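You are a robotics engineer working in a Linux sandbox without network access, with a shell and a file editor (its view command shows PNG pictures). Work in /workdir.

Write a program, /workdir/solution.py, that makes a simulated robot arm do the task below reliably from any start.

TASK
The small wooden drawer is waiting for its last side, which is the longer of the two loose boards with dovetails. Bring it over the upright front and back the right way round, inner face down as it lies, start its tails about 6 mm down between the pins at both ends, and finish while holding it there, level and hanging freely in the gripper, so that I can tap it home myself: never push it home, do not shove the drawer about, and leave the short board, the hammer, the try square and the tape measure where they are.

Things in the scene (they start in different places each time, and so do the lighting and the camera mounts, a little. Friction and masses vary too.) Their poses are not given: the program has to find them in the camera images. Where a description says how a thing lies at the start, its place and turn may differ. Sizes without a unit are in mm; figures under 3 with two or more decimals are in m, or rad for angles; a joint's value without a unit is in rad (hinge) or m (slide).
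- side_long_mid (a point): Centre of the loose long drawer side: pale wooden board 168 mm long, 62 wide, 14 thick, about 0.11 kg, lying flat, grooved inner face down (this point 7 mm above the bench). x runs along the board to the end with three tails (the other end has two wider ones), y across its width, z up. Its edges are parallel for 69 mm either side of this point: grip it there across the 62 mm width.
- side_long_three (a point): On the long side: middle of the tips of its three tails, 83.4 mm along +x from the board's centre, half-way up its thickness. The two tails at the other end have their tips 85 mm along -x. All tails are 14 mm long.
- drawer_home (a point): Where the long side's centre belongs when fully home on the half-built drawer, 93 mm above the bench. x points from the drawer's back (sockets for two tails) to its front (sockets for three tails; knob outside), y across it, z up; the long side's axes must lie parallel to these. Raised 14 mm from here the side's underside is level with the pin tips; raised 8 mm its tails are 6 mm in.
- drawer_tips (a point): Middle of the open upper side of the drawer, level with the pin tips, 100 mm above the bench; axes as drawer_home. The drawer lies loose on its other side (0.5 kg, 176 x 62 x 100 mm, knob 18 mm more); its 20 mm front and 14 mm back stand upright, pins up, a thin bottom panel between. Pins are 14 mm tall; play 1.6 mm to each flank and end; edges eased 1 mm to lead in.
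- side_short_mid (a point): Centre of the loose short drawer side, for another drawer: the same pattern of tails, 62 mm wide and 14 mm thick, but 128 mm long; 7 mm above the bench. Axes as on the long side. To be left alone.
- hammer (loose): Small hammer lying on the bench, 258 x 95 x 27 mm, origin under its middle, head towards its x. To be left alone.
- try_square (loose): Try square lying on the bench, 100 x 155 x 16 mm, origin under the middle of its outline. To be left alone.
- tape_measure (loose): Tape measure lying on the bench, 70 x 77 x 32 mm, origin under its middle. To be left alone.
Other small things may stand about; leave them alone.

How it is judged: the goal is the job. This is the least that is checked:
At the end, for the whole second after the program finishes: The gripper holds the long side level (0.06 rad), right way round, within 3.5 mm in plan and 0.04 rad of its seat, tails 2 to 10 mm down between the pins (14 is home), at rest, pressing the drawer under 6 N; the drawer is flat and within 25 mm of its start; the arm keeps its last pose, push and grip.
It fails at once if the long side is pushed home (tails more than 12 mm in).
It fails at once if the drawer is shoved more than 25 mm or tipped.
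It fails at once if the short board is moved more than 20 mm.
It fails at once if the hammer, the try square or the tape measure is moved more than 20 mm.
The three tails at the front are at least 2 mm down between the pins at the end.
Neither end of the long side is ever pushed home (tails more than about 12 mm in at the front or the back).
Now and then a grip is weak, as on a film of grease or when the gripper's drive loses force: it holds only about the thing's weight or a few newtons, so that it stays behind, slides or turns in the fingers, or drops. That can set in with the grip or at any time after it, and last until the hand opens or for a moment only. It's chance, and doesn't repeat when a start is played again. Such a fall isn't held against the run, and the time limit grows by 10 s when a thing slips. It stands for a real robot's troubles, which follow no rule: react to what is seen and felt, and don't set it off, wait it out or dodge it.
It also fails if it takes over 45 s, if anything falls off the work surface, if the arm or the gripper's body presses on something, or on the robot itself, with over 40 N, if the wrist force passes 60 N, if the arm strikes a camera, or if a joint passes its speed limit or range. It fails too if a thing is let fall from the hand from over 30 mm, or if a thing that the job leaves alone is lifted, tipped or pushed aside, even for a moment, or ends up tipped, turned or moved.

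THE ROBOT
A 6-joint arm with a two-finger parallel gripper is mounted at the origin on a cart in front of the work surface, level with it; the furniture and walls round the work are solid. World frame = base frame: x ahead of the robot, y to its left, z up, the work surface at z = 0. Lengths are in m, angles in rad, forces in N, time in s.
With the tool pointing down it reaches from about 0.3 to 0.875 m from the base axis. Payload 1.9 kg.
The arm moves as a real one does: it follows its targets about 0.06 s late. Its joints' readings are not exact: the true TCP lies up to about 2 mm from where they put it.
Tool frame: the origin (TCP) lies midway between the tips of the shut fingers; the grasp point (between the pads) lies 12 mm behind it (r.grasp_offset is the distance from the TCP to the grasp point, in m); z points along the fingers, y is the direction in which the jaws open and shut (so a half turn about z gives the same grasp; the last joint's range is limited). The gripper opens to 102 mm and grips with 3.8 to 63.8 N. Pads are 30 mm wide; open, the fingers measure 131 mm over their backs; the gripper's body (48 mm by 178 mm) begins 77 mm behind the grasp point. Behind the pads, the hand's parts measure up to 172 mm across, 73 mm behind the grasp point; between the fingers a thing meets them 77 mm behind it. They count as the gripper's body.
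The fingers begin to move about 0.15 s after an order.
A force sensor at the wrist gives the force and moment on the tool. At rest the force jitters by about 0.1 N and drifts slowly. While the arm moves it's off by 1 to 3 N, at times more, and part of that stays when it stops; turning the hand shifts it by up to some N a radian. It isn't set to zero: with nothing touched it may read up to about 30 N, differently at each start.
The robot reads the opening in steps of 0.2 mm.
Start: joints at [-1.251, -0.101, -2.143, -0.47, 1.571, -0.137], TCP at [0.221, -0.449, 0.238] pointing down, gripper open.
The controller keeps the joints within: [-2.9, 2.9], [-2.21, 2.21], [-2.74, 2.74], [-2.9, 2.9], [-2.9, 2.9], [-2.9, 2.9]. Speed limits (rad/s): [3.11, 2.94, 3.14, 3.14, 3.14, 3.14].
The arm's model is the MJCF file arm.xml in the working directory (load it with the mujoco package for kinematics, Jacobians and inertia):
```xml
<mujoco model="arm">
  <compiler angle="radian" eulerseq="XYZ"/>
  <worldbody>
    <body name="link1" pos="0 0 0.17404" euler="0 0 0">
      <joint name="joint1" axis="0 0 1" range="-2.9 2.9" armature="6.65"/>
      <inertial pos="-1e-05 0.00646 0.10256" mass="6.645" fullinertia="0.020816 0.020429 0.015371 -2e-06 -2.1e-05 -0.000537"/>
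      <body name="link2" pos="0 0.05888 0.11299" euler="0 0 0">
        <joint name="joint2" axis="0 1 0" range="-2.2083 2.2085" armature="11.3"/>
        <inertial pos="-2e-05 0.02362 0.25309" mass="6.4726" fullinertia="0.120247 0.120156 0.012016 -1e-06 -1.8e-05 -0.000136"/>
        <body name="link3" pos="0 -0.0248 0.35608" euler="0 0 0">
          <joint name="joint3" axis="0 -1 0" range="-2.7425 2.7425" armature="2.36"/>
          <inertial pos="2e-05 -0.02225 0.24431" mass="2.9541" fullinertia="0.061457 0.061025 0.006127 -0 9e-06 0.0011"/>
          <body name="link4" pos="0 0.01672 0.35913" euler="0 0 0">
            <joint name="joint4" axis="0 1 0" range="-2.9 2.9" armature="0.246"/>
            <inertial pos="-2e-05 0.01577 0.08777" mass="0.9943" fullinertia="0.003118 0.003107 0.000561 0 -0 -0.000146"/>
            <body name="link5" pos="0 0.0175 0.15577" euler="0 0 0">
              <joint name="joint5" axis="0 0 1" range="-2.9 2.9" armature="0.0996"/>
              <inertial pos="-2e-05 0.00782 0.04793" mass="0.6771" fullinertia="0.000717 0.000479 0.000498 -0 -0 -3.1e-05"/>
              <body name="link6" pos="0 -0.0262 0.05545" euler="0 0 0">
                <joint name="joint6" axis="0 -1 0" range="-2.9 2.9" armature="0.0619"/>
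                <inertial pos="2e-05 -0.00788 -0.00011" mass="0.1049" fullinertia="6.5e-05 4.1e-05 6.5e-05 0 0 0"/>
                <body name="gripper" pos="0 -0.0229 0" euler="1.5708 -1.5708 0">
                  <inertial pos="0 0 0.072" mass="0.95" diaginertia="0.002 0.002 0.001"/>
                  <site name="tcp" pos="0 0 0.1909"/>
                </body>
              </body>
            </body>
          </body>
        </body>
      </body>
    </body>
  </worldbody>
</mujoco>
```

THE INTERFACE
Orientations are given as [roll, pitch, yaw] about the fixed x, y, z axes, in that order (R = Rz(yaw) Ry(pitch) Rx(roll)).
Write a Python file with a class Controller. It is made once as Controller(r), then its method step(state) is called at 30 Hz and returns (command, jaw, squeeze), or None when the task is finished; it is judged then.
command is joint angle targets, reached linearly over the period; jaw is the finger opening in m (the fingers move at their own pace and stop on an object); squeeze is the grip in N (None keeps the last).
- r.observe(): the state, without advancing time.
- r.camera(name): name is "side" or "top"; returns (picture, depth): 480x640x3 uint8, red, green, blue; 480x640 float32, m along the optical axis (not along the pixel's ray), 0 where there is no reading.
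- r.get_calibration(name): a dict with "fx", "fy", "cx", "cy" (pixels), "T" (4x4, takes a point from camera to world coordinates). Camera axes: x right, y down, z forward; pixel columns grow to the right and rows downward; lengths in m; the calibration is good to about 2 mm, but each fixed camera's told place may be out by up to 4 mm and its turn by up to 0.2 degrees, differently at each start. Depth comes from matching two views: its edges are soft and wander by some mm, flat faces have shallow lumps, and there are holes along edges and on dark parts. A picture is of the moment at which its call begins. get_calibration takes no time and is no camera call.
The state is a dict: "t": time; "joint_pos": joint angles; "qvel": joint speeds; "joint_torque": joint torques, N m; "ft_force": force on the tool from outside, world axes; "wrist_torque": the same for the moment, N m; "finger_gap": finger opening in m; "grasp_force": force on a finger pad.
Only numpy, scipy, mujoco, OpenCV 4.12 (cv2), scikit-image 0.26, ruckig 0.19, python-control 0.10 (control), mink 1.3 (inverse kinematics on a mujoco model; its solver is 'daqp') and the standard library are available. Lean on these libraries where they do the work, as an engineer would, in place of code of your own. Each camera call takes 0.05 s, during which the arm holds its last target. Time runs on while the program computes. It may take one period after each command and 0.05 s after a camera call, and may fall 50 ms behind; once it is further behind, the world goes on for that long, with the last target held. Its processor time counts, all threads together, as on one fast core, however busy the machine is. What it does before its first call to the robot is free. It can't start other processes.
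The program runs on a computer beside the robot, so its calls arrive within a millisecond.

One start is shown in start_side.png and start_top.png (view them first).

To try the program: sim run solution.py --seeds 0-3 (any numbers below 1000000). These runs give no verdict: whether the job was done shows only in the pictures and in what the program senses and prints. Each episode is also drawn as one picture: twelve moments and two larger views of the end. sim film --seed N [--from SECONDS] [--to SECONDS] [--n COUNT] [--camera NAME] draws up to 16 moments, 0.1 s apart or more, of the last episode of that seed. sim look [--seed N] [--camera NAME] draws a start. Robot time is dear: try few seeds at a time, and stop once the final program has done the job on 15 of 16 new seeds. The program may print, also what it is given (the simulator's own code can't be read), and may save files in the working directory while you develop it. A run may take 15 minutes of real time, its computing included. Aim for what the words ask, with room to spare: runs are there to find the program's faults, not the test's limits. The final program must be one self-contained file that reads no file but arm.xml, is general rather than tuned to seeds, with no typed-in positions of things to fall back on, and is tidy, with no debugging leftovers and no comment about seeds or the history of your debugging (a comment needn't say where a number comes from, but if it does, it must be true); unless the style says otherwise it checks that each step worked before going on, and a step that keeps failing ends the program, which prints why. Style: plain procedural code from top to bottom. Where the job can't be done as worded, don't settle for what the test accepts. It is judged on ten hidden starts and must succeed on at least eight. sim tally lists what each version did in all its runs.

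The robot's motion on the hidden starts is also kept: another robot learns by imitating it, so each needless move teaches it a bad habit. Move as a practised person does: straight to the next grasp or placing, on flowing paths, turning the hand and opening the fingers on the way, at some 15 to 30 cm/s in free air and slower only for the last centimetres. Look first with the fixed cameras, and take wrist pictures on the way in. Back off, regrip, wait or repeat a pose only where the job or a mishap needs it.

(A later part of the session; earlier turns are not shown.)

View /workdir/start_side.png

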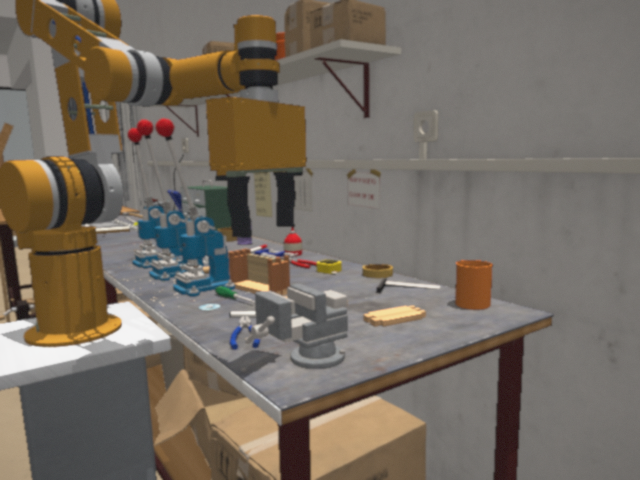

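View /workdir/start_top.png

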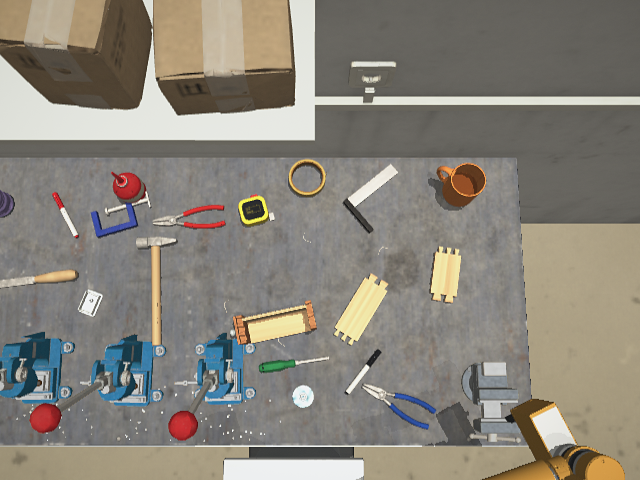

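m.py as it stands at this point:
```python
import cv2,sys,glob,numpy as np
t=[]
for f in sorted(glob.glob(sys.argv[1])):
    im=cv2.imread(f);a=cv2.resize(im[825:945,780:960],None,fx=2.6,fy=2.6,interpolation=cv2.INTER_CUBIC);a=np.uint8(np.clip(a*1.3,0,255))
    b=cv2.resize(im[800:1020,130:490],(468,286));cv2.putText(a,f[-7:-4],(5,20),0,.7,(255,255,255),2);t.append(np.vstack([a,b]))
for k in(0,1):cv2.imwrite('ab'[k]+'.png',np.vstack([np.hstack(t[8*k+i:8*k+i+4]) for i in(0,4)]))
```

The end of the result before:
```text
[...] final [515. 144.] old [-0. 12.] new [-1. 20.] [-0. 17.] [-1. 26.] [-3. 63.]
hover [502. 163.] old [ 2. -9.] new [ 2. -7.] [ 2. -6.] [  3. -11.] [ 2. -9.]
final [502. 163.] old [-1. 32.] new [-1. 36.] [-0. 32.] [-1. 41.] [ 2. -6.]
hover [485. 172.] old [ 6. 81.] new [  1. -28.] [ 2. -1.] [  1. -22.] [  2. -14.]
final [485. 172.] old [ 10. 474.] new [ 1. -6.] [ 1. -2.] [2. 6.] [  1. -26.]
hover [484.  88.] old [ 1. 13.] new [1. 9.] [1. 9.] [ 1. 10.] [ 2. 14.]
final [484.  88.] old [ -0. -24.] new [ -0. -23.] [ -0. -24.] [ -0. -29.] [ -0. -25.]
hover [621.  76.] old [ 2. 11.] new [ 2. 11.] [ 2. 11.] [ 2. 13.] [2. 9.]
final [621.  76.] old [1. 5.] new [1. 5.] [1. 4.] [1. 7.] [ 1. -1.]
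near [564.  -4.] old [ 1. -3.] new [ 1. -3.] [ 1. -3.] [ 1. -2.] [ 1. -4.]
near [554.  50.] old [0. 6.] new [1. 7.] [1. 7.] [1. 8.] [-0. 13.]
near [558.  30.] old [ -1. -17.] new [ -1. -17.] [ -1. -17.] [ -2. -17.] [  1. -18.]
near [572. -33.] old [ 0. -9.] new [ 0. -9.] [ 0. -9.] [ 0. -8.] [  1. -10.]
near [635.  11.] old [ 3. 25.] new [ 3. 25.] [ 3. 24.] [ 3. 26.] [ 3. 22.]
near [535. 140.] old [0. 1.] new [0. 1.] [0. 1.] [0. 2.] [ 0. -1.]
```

```bash
cd /workdir; . ./f.sh; f h "('tilt',.09,0)" 13; sim run solution.py --seeds 200,300-315 | grep -v -e printed -e drawn; p=$(ls -t pics | grep _315 | head -1); python m.py "pics/${p%_315.png}_3*.png"; sim tally
```

View /workdir/a.png

View /workdir/b.png

```text
== ('tilt',.09,0)
seed 13: ran (23.01 s, 0.76 s of it while the program computed)
  peaks (forces smoothed over 0.04 s; joint_speed as a share of its limit): {'wrist_N': 6.07, 'joint_speed': 0.57}
    board [ 591.8 -305.9    7.   159.9   -0. ] drawer [  589.2   -29.8     0.  -1968.5    -0. ] along 0.0 wrist -0.75 1.79 True
    slip [  -0.  -105.8] grip [-2.2  0.   3.8]
    6.4 s: the board has slid -0 mm and turned -0.11 rad in the fingers
    board [ 592.6 -306.2    7.   161.6   -0. ] drawer [  589.2   -29.8     0.  -1968.7    -0. ] along 0.0 wrist -0.74 1.8 True
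    slip [  0.2 -21.3] grip [1.4 0.  4. ]
    slip [  0.6 -22.2] grip [1.4 0.  4. ]
    holding the long side with its tails about 6 mm in, 0.3 N from hanging free
    done at 21.7083 err [ 0. -0.  0.  0.  0.]
seed 13 drawn, picture: /workdir/pics/film_102_13.png
1 run
seed 200: ran (11.1 s, 0.22 s of it while the program computed)
  peaks (forces smoothed over 0.04 s; joint_speed as a share of its limit): {'wrist_N': 2.04, 'joint_speed': 0.45}
    holding the long side with its tails about 6 mm in, 0.2 N from hanging free
seed 300: ran (11.08 s, 0.47 s of it while the program computed)
  peaks (forces smoothed over 0.04 s; joint_speed as a share of its limit): {'wrist_N': 2.11, 'joint_speed': 0.48}
    holding the long side with its tails about 6 mm in, 0.4 N from hanging free
seed 301: ran (10.08 s, 0.4 s of it while the program computed)
  peaks (forces smoothed over 0.04 s; joint_speed as a share of its limit): {'wrist_N': 1.99, 'joint_speed': 0.31}
    holding the long side with its tails about 6 mm in, 0.1 N from hanging free
seed 302: ran (10.21 s, 0.56 s of it while the program computed)
  peaks (forces smoothed over 0.04 s; joint_speed as a share of its limit): {'wrist_N': 2.34, 'joint_speed': 0.4}
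    holding the long side with its tails about 6 mm in, 0.3 N from hanging free
seed 303: ran (10.27 s, 0.62 s of it while the program computed)
  peaks (forces smoothed over 0.04 s; joint_speed as a share of its limit): {'wrist_N': 2.21, 'joint_speed': 0.23}
    holding the long side with its tails about 6 mm in, 0.3 N from hanging free
seed 304: ran (10.22 s, 0.47 s of it while the program computed)
  peaks (forces smoothed over 0.04 s; joint_speed as a share of its limit): {'wrist_N': 2.24, 'joint_speed': 0.56}
    holding the long side with its tails about 6 mm in, 0.2 N from hanging free
seed 305: ran (10.84 s, 0.33 s of it while the program computed)
  peaks (forces smoothed over 0.04 s; joint_speed as a share of its limit): {'wrist_N': 2.49, 'joint_speed': 0.55}
    holding the long side with its tails about 6 mm in, 0.3 N from hanging free
seed 306: ran (10.59 s, 0.57 s of it while the program computed)
  peaks (forces smoothed over 0.04 s; joint_speed as a share of its limit): {'wrist_N': 1.88, 'joint_speed': 0.6}
    holding the long side with its tails about 6 mm in, 0.3 N from hanging free
seed 307: ran (9.52 s, 0.23 s of it while the program computed)
  peaks (forces smoothed over 0.04 s; joint_speed as a share of its limit): {'wrist_N': 2.08, 'joint_speed': 0.41}
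    holding the long side with its tails about 6 mm in, 0.1 N from hanging free
seed 308: ran (10.56 s, 0.57 s of it while the program computed)
  peaks (forces smoothed over 0.04 s; joint_speed as a share of its limit): {'wrist_N': 2.15, 'joint_speed': 0.58}
    holding the long side with its tails about 6 mm in, 0.1 N from hanging free
seed 309: ran (10.66 s, 0.38 s of it while the program computed)
  peaks (forces smoothed over 0.04 s; joint_speed as a share of its limit): {'wrist_N': 2.5, 'joint_speed': 0.41}
    holding the long side with its tails about 6 mm in, 0.5 N from hanging free
seed 310: ran (9.37 s, 0.33 s of it while the program computed)
  peaks (forces smoothed over 0.04 s; joint_speed as a share of its limit): {'wrist_N': 1.88, 'joint_speed': 0.25}
    holding the long side with its tails about 6 mm in, 0.3 N from hanging free
seed 311: ran (10.31 s, 0.49 s of it while the program computed)
  peaks (forces smoothed over 0.04 s; joint_speed as a share of its limit): {'wrist_N': 1.94, 'joint_speed': 0.47}
    holding the long side with its tails about 6 mm in, 0.4 N from hanging free
seed 312: ran (9.59 s, 0.38 s of it while the program computed)
  peaks (forces smoothed over 0.04 s; joint_speed as a share of its limit): {'wrist_N': 2.32, 'joint_speed': 0.42}
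    holding the long side with its tails about 6 mm in, 0.1 N from hanging free
seed 313: ran (9.81 s, 0.26 s of it while the program computed)
  peaks (forces smoothed over 0.04 s; joint_speed as a share of its limit): {'wrist_N': 2.51, 'joint_speed': 0.41}
    holding the long side with its tails about 6 mm in, 0.1 N from hanging free
seed 314: ran (9.63 s, 0.32 s of it while the program computed)
  peaks (forces smoothed over 0.04 s; joint_speed as a share of its limit): {'wrist_N': 1.85, 'joint_speed': 0.32}
    holding the long side with its tails about 6 mm in, 0.7 N from hanging free
seed 315: ran (10.21 s, 0.29 s of it while the program computed)
  peaks (forces smoothed over 0.04 s; joint_speed as a share of its limit): {'wrist_N': 2.36, 'joint_speed': 0.42}
    holding the long side with its tails about 6 mm in, 0.2 N from hanging free
17 run
versions 1-9: 50 runs
version 10, f_g.py: 2 runs, on seeds 3,15; peak wrist force 4 N, highest fall 19 mm, largest shift of a thing to be left alone 1 mm
version 11, f_h.py: 2 runs, on seeds 1,13; peak wrist force 7 N, highest fall 0 mm, largest shift of a thing to be left alone 0 mm
version 12, f_i.py: 2 runs, on seeds 6-7; peak wrist force 27 N, highest fall 0 mm, largest shift of a thing to be left alone 0 mm
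version 13, f_i.py: 4 runs, on seeds 6,11,13,18; peak wrist force 3 N, highest fall 0 mm, largest shift of a thing to be left alone 0 mm
version 14, f_i.py: 1 runs, on seeds 18; peak wrist force 15 N, highest fall 1 mm, largest shift of a thing to be left alone 1 mm
version 15, f_i.py: 1 runs, on seeds 18; peak wrist force 2 N, highest fall 0 mm, largest shift of a thing to be left alone 0 mm
version 16, solution.py: 16 runs, on seeds 100-115; peak wrist force 3 N, highest fall 0 mm, largest shift of a thing to be left alone 0 mm
version 17, f_i.py: 1 runs, on seeds 18; peak wrist force 2 N, highest fall 0 mm, largest shift of a thing to be left alone 0 mm
version 18, solution.py: 16 runs, on seeds 200-215; peak wrist force 23 N, highest fall 0 mm, largest shift of a thing to be left alone 0 mm
version 19, dev.py: 6 runs, on seeds 7,100,200,204,209,215; peak wrist force 2 N, highest fall 0 mm, largest shift of a thing to be left alone 0 mm
version 20, f_h.py: 1 runs, on seeds 13; peak wrist force 6 N, highest fall 2 mm, largest shift of a thing to be left alone 0 mm
version 21, solution.py as it stands: 17 runs, on seeds 200,300-315; peak wrist force 2 N, highest fall 0 mm, largest shift of a thing to be left alone 2 mm
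```

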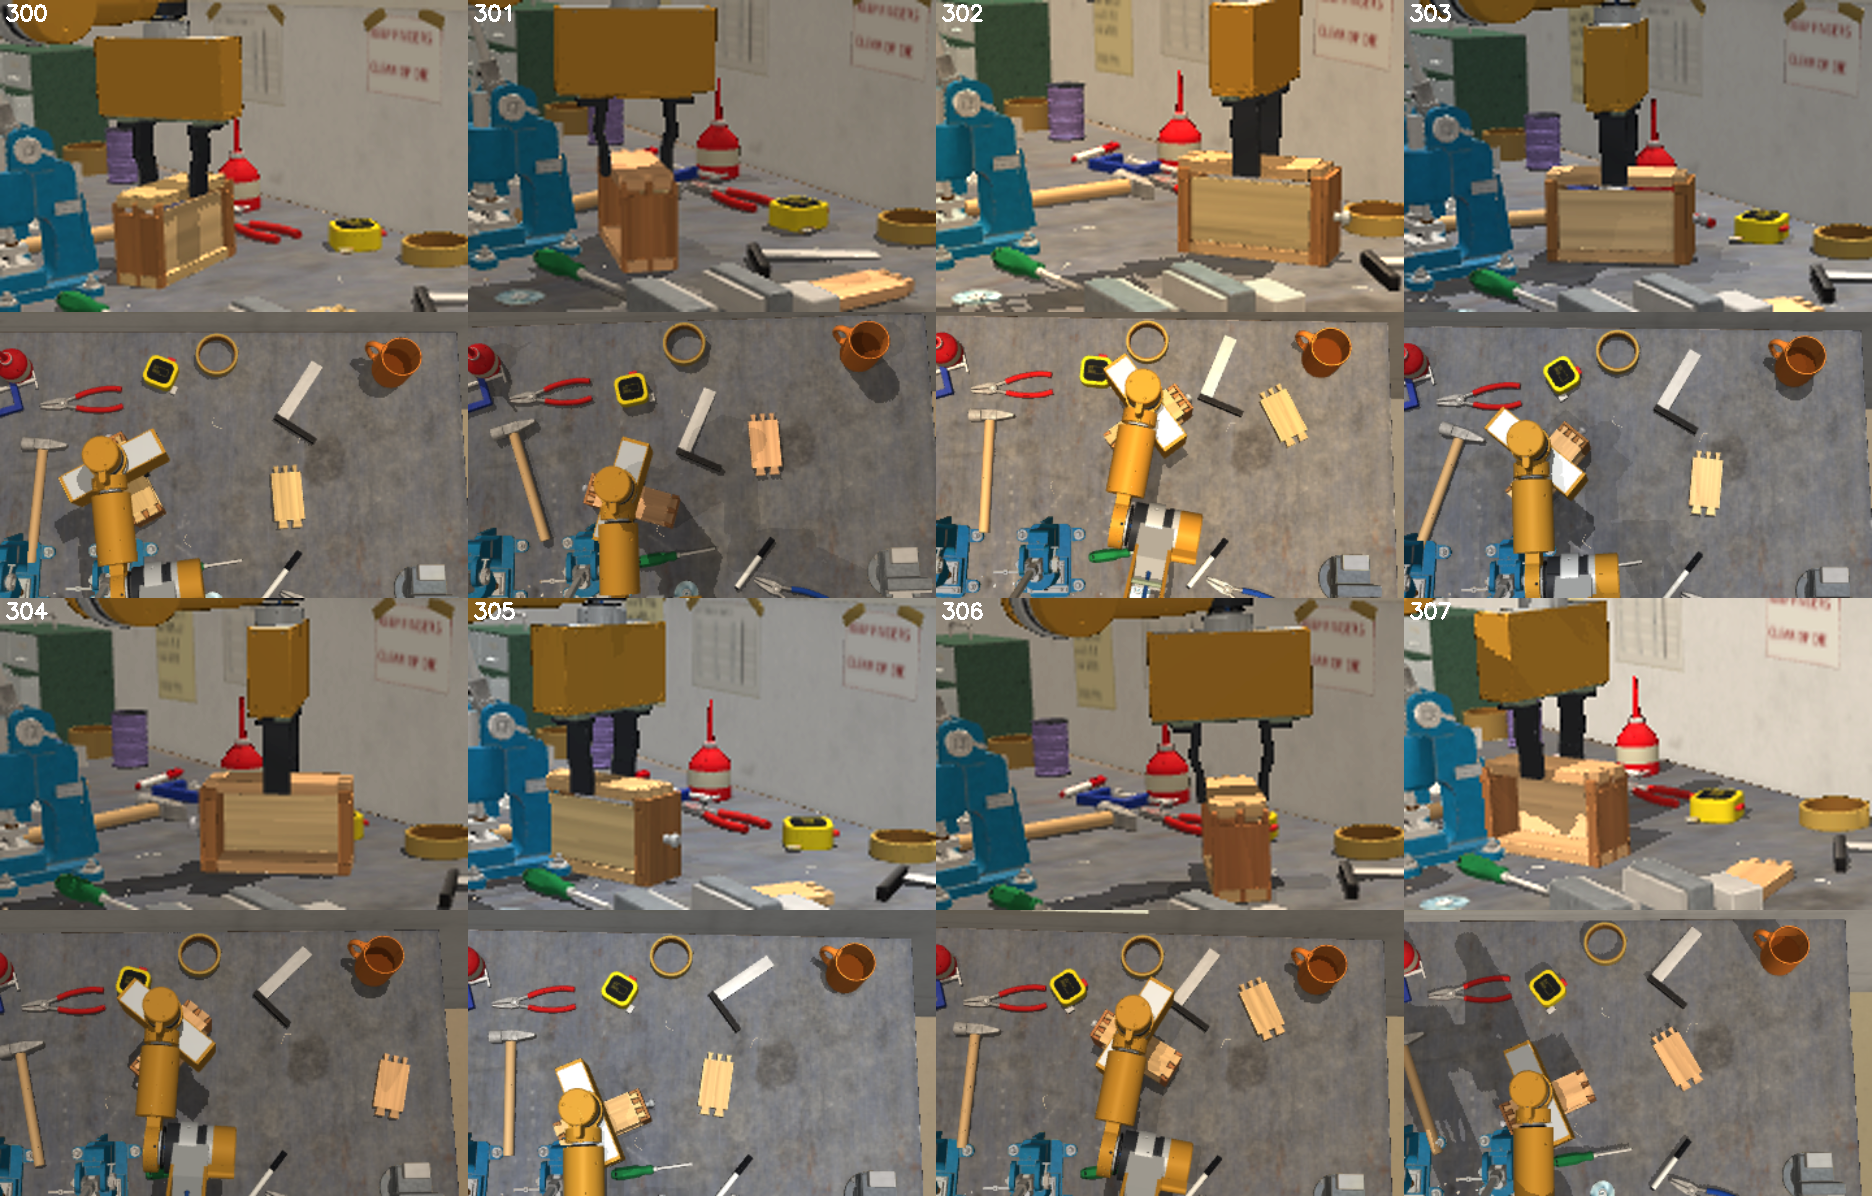

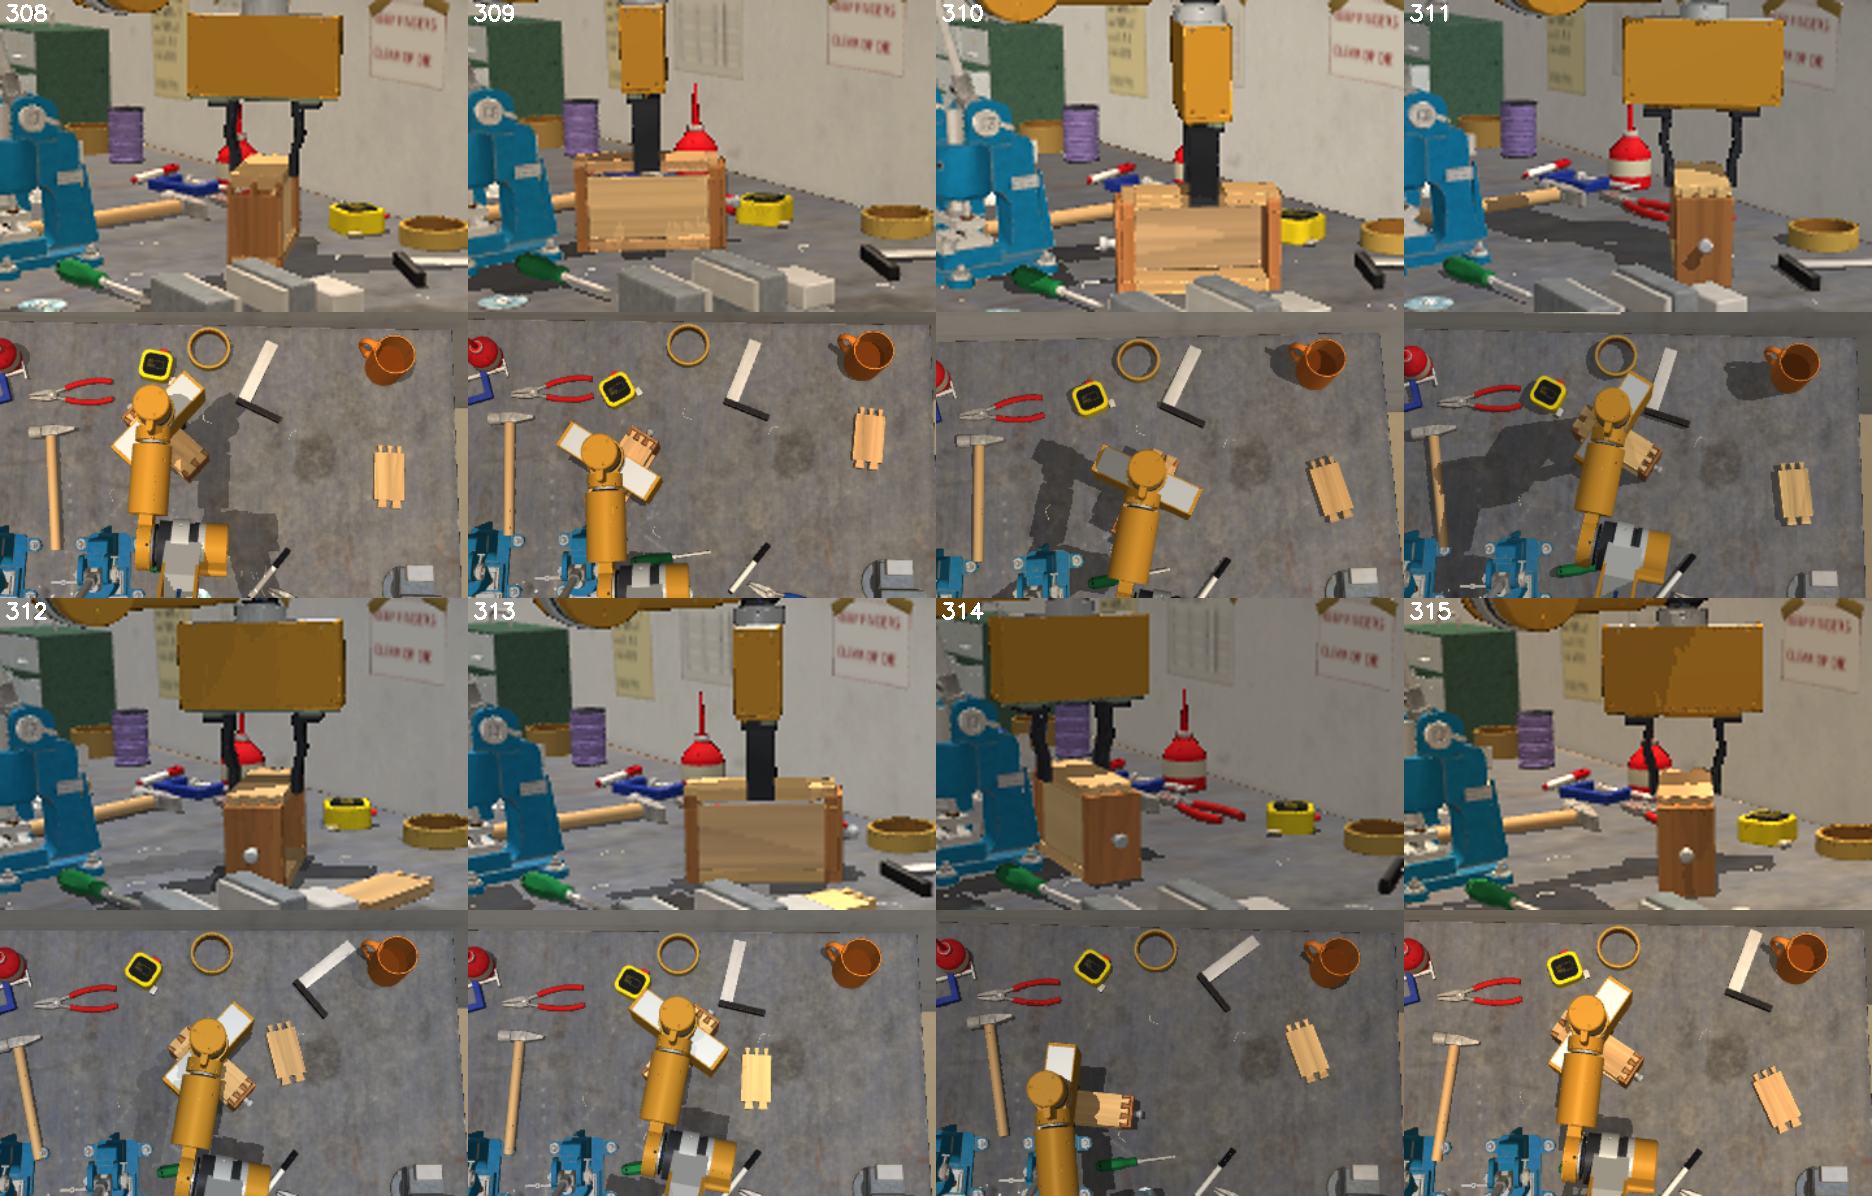

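```bash
cd /workdir; cat > idle.py <<'E'
class Controller:
    def __init__(s,r): pass
    def step(s,st): return None
E
sim run idle.py --seeds 300-315 | tail -1; sim tally | tail -2
```

```text
16 run
version 21, solution.py as it stands: 17 runs, on seeds 200,300-315; peak wrist force 2 N, highest fall 0 mm, largest shift of a thing to be left alone 2 mm
version 22, idle.py: 16 runs, on seeds 300-315; peak wrist force 0 N, highest fall 0 mm, largest shift of a thing to be left alone 0 mm
```

```bash
cd /workdir; cat > d.py <<'E'
import cv2,glob,os,numpy as np
t=[]
for s in range(300,316):
    f=sorted(glob.glob(f'pics/film_*_{s}.png'),key=os.path.getmtime)
    a,b=[cv2.imread(x)[-450:,:600].astype(int) for x in(f[0],f[-1])]
    d=np.uint8(np.clip(np.abs(a-b).max(2)*4,0,255))[130:400,90:520]
    im=np.uint8(b[130:400,90:520]*.4);im[...,1]=np.maximum(im[...,1],d);cv2.putText(im,str(s),(3,16),0,.6,(255,255,255));t.append(im)
cv2.imwrite('a.png',np.vstack([np.hstack(t[i:i+4]) for i in range(0,16,4)]))
E
python d.py
```

View /workdir/a.png

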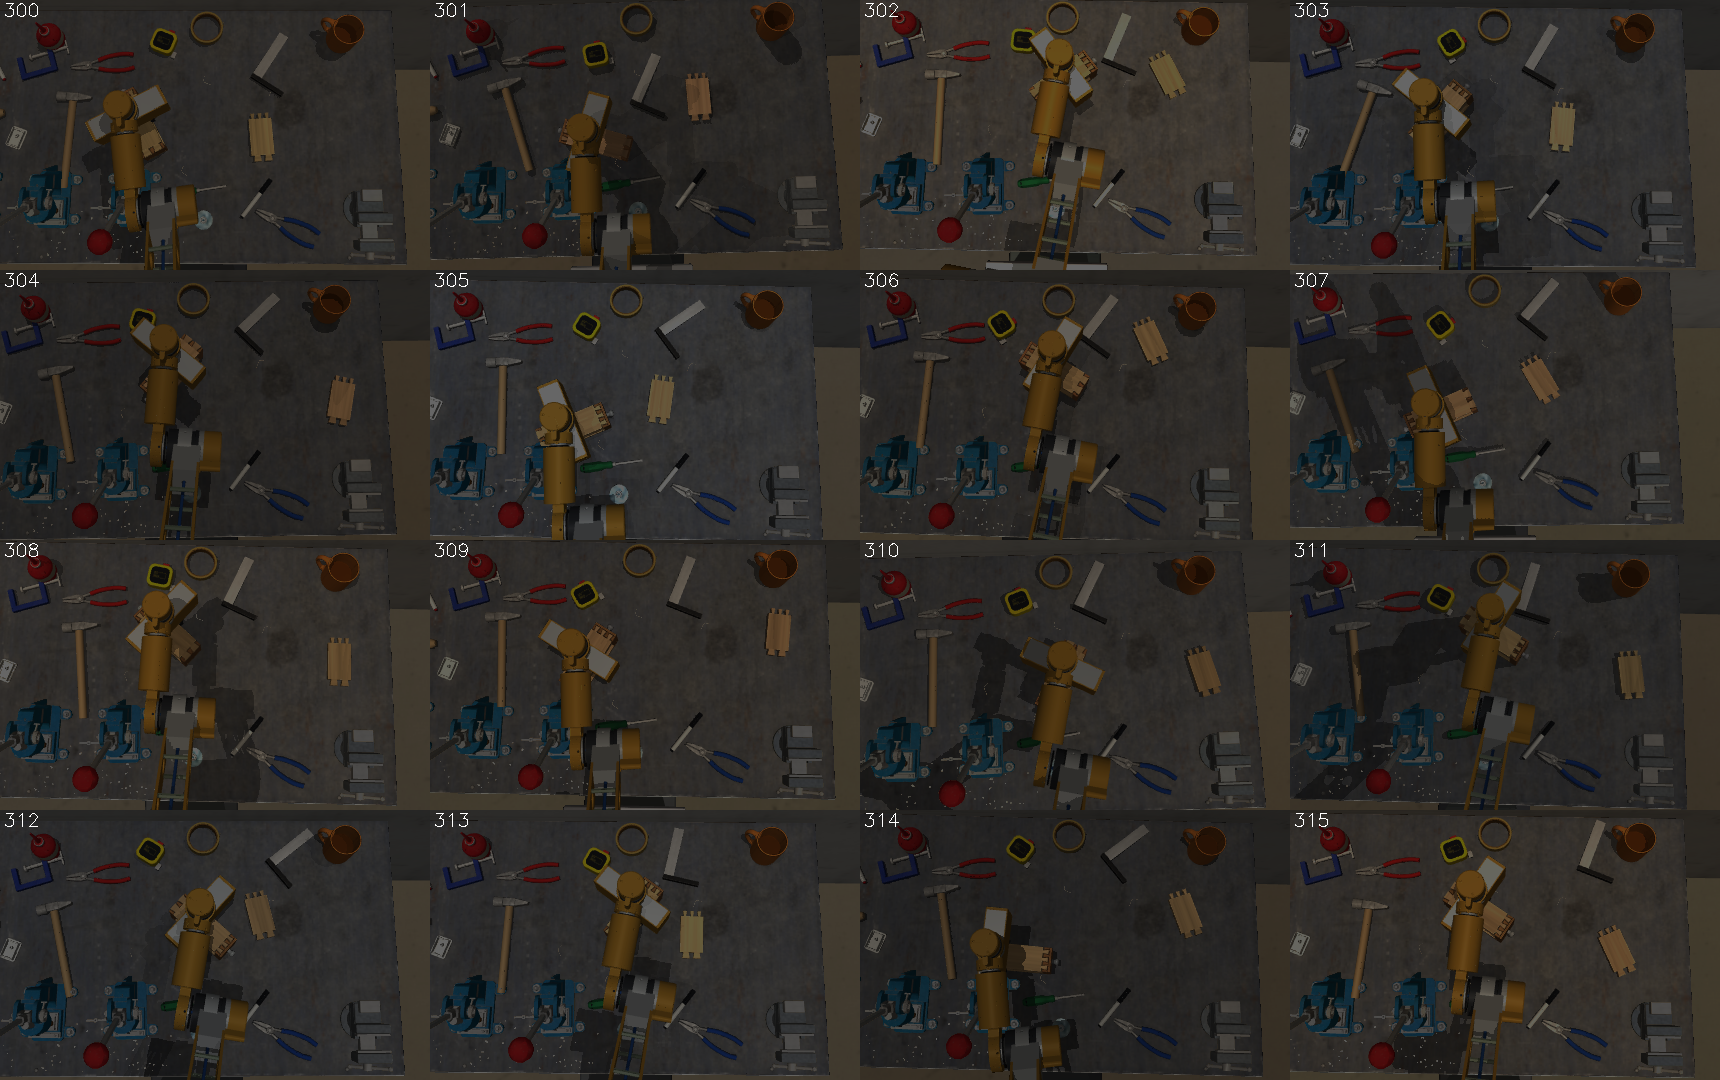

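```bash
cd /workdir; ls pics | grep _300; sim film --seed 300 --camera top --n 2; sim look --seed 300 --camera top; ls -t pics | head -3; python -c "
import cv2,glob,os
for f in sorted(glob.glob('pics/*'),key=os.path.getmtime)[-2:]:print(f,cv2.imread(f).shape)"
```

```text
film_119_300.png
picture: /workdir/pics/part_0_300.png
picture: /workdir/pics/look_1.png
look_1.png
part_0_300.png
film_119_315.png
pics/part_0_300.png (450, 1200, 3)
pics/look_1.png (480, 640, 3)
```

```bash
cd /workdir; for s in $(seq 300 315); do sim film --seed $s --camera top --n 2 ; done > fl; cat > d.py <<'E'
import cv2,glob,os,numpy as np
t=[]
for s,l in zip(range(300,316),open('fl')):
    a=cv2.imread(l.split()[-1])[:,:600].astype(int);b=cv2.imread(glob.glob(f'pics/film_*_{s}.png')[0])[-450:,:600].astype(int)
    d=np.uint8(np.clip(np.abs(a-b).max(2)*4,0,255))[130:400,90:520]
    im=np.uint8(a[130:400,90:520]*.4);im[...,1]=np.maximum(im[...,1],d);cv2.putText(im,str(s),(3,16),0,.6,(255,255,255));t.append(im)
cv2.imwrite('a.png',np.vstack([np.hstack(t[i:i+4]) for i in range(0,16,4)]))
E
python d.py
```

View /workdir/a.png

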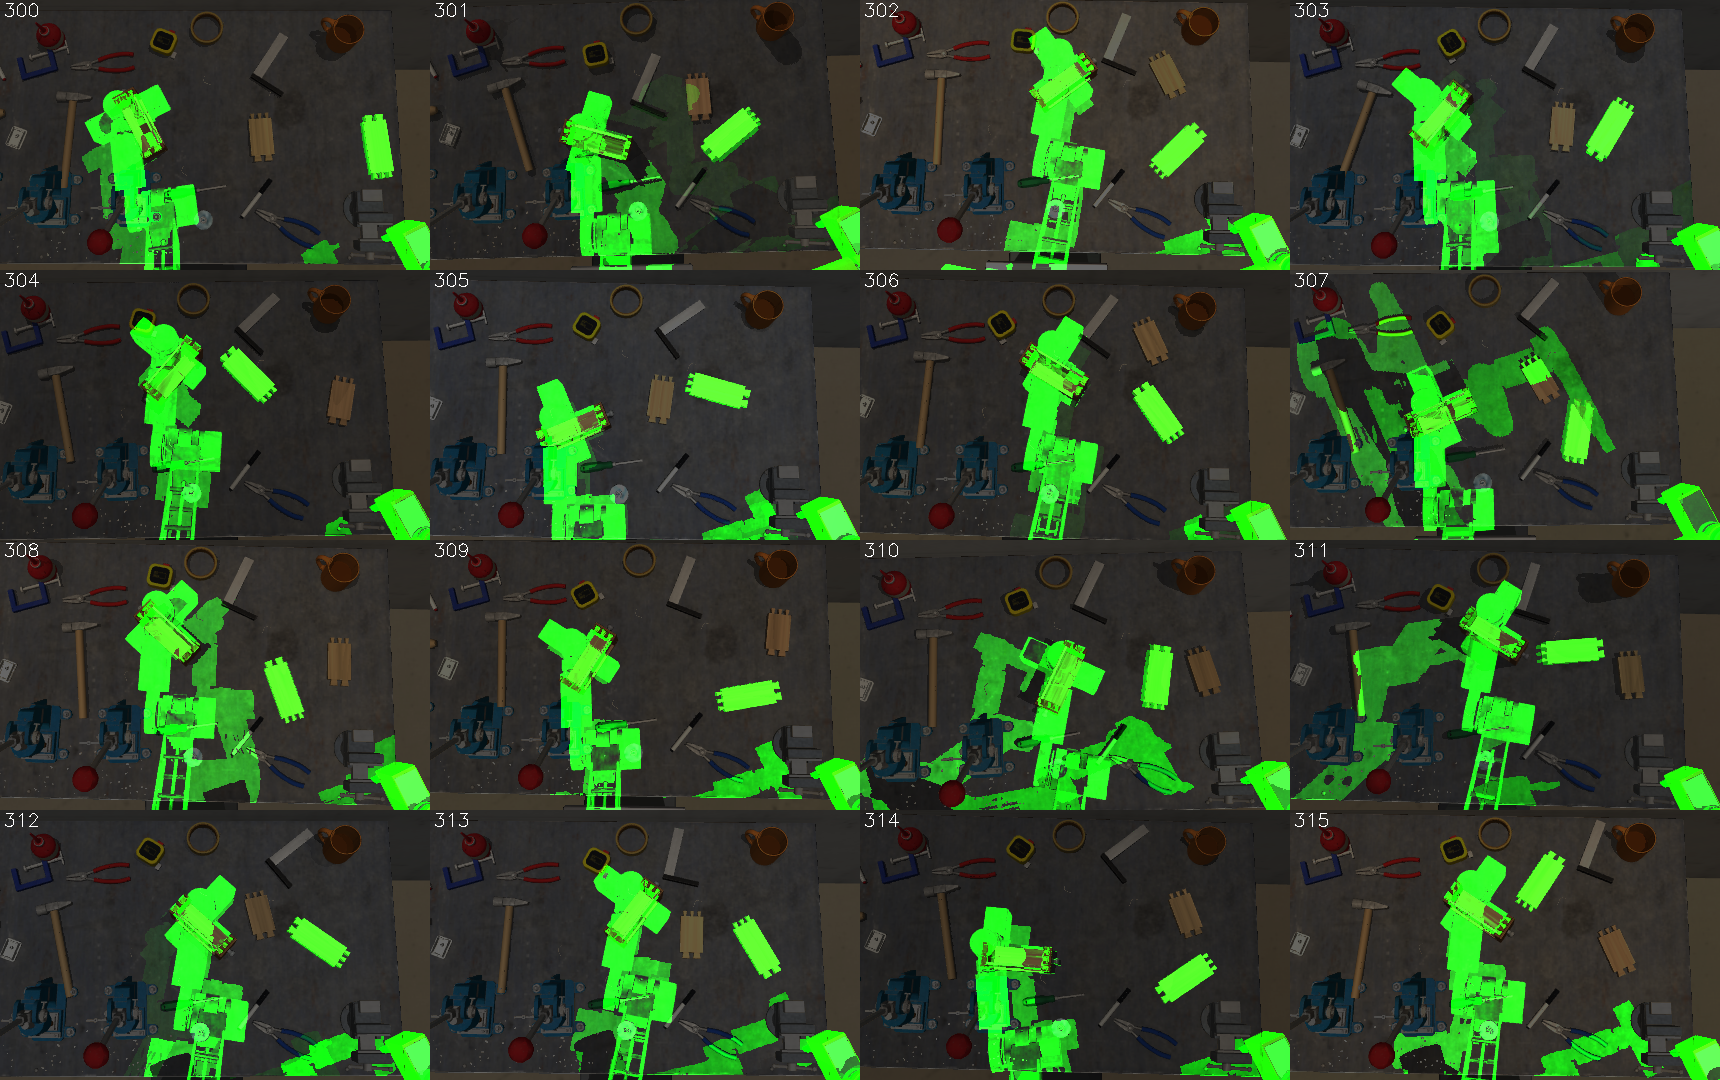

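```bash
cd /workdir; python - <<'E'
import cv2,glob,numpy as np
a=cv2.imread(open('fl').readlines()[14].split()[-1])[:,:600];b=cv2.imread(glob.glob('pics/film_*_314.png')[0])[-450:,:600]
w=np.s_[255:305,225:300]
cv2.imwrite('/tmp/z.png',cv2.resize(np.hstack([a[w],b[w],cv2.absdiff(a,b)[w]]),None,fx=8,fy=8,interpolation=cv2.INTER_NEAREST))
E
mkdir -p dev; mv data o2 o6 fl p f.sh *.pkl a.png b.png c.png dev/ 2>/dev/null; for f in *.py; do [ $f = solution.py ] || mv $f dev/; done; rm -rf __pycache__; ls; python -c "import ast;ast.parse(open('solution.py').read())"; grep -n -i -e seed -e debug solution.py; wc -l solution.py
```

View /tmp/z.png

```text
arm.xml
dev
pics
solution.py
start_side.png
start_top.png
780 solution.py
```

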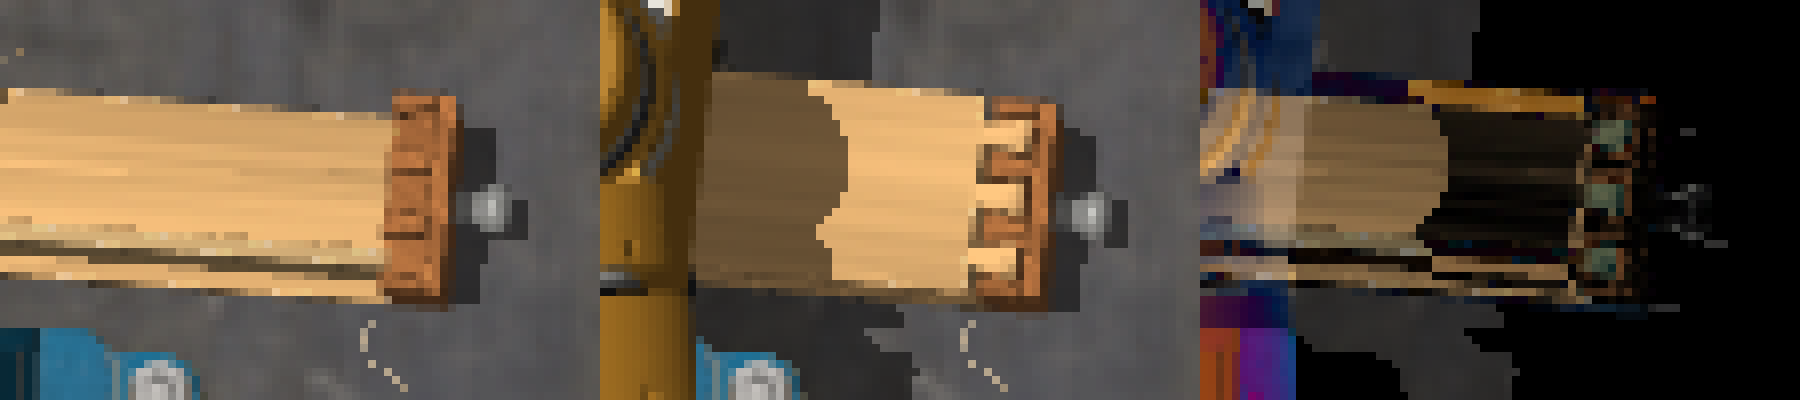

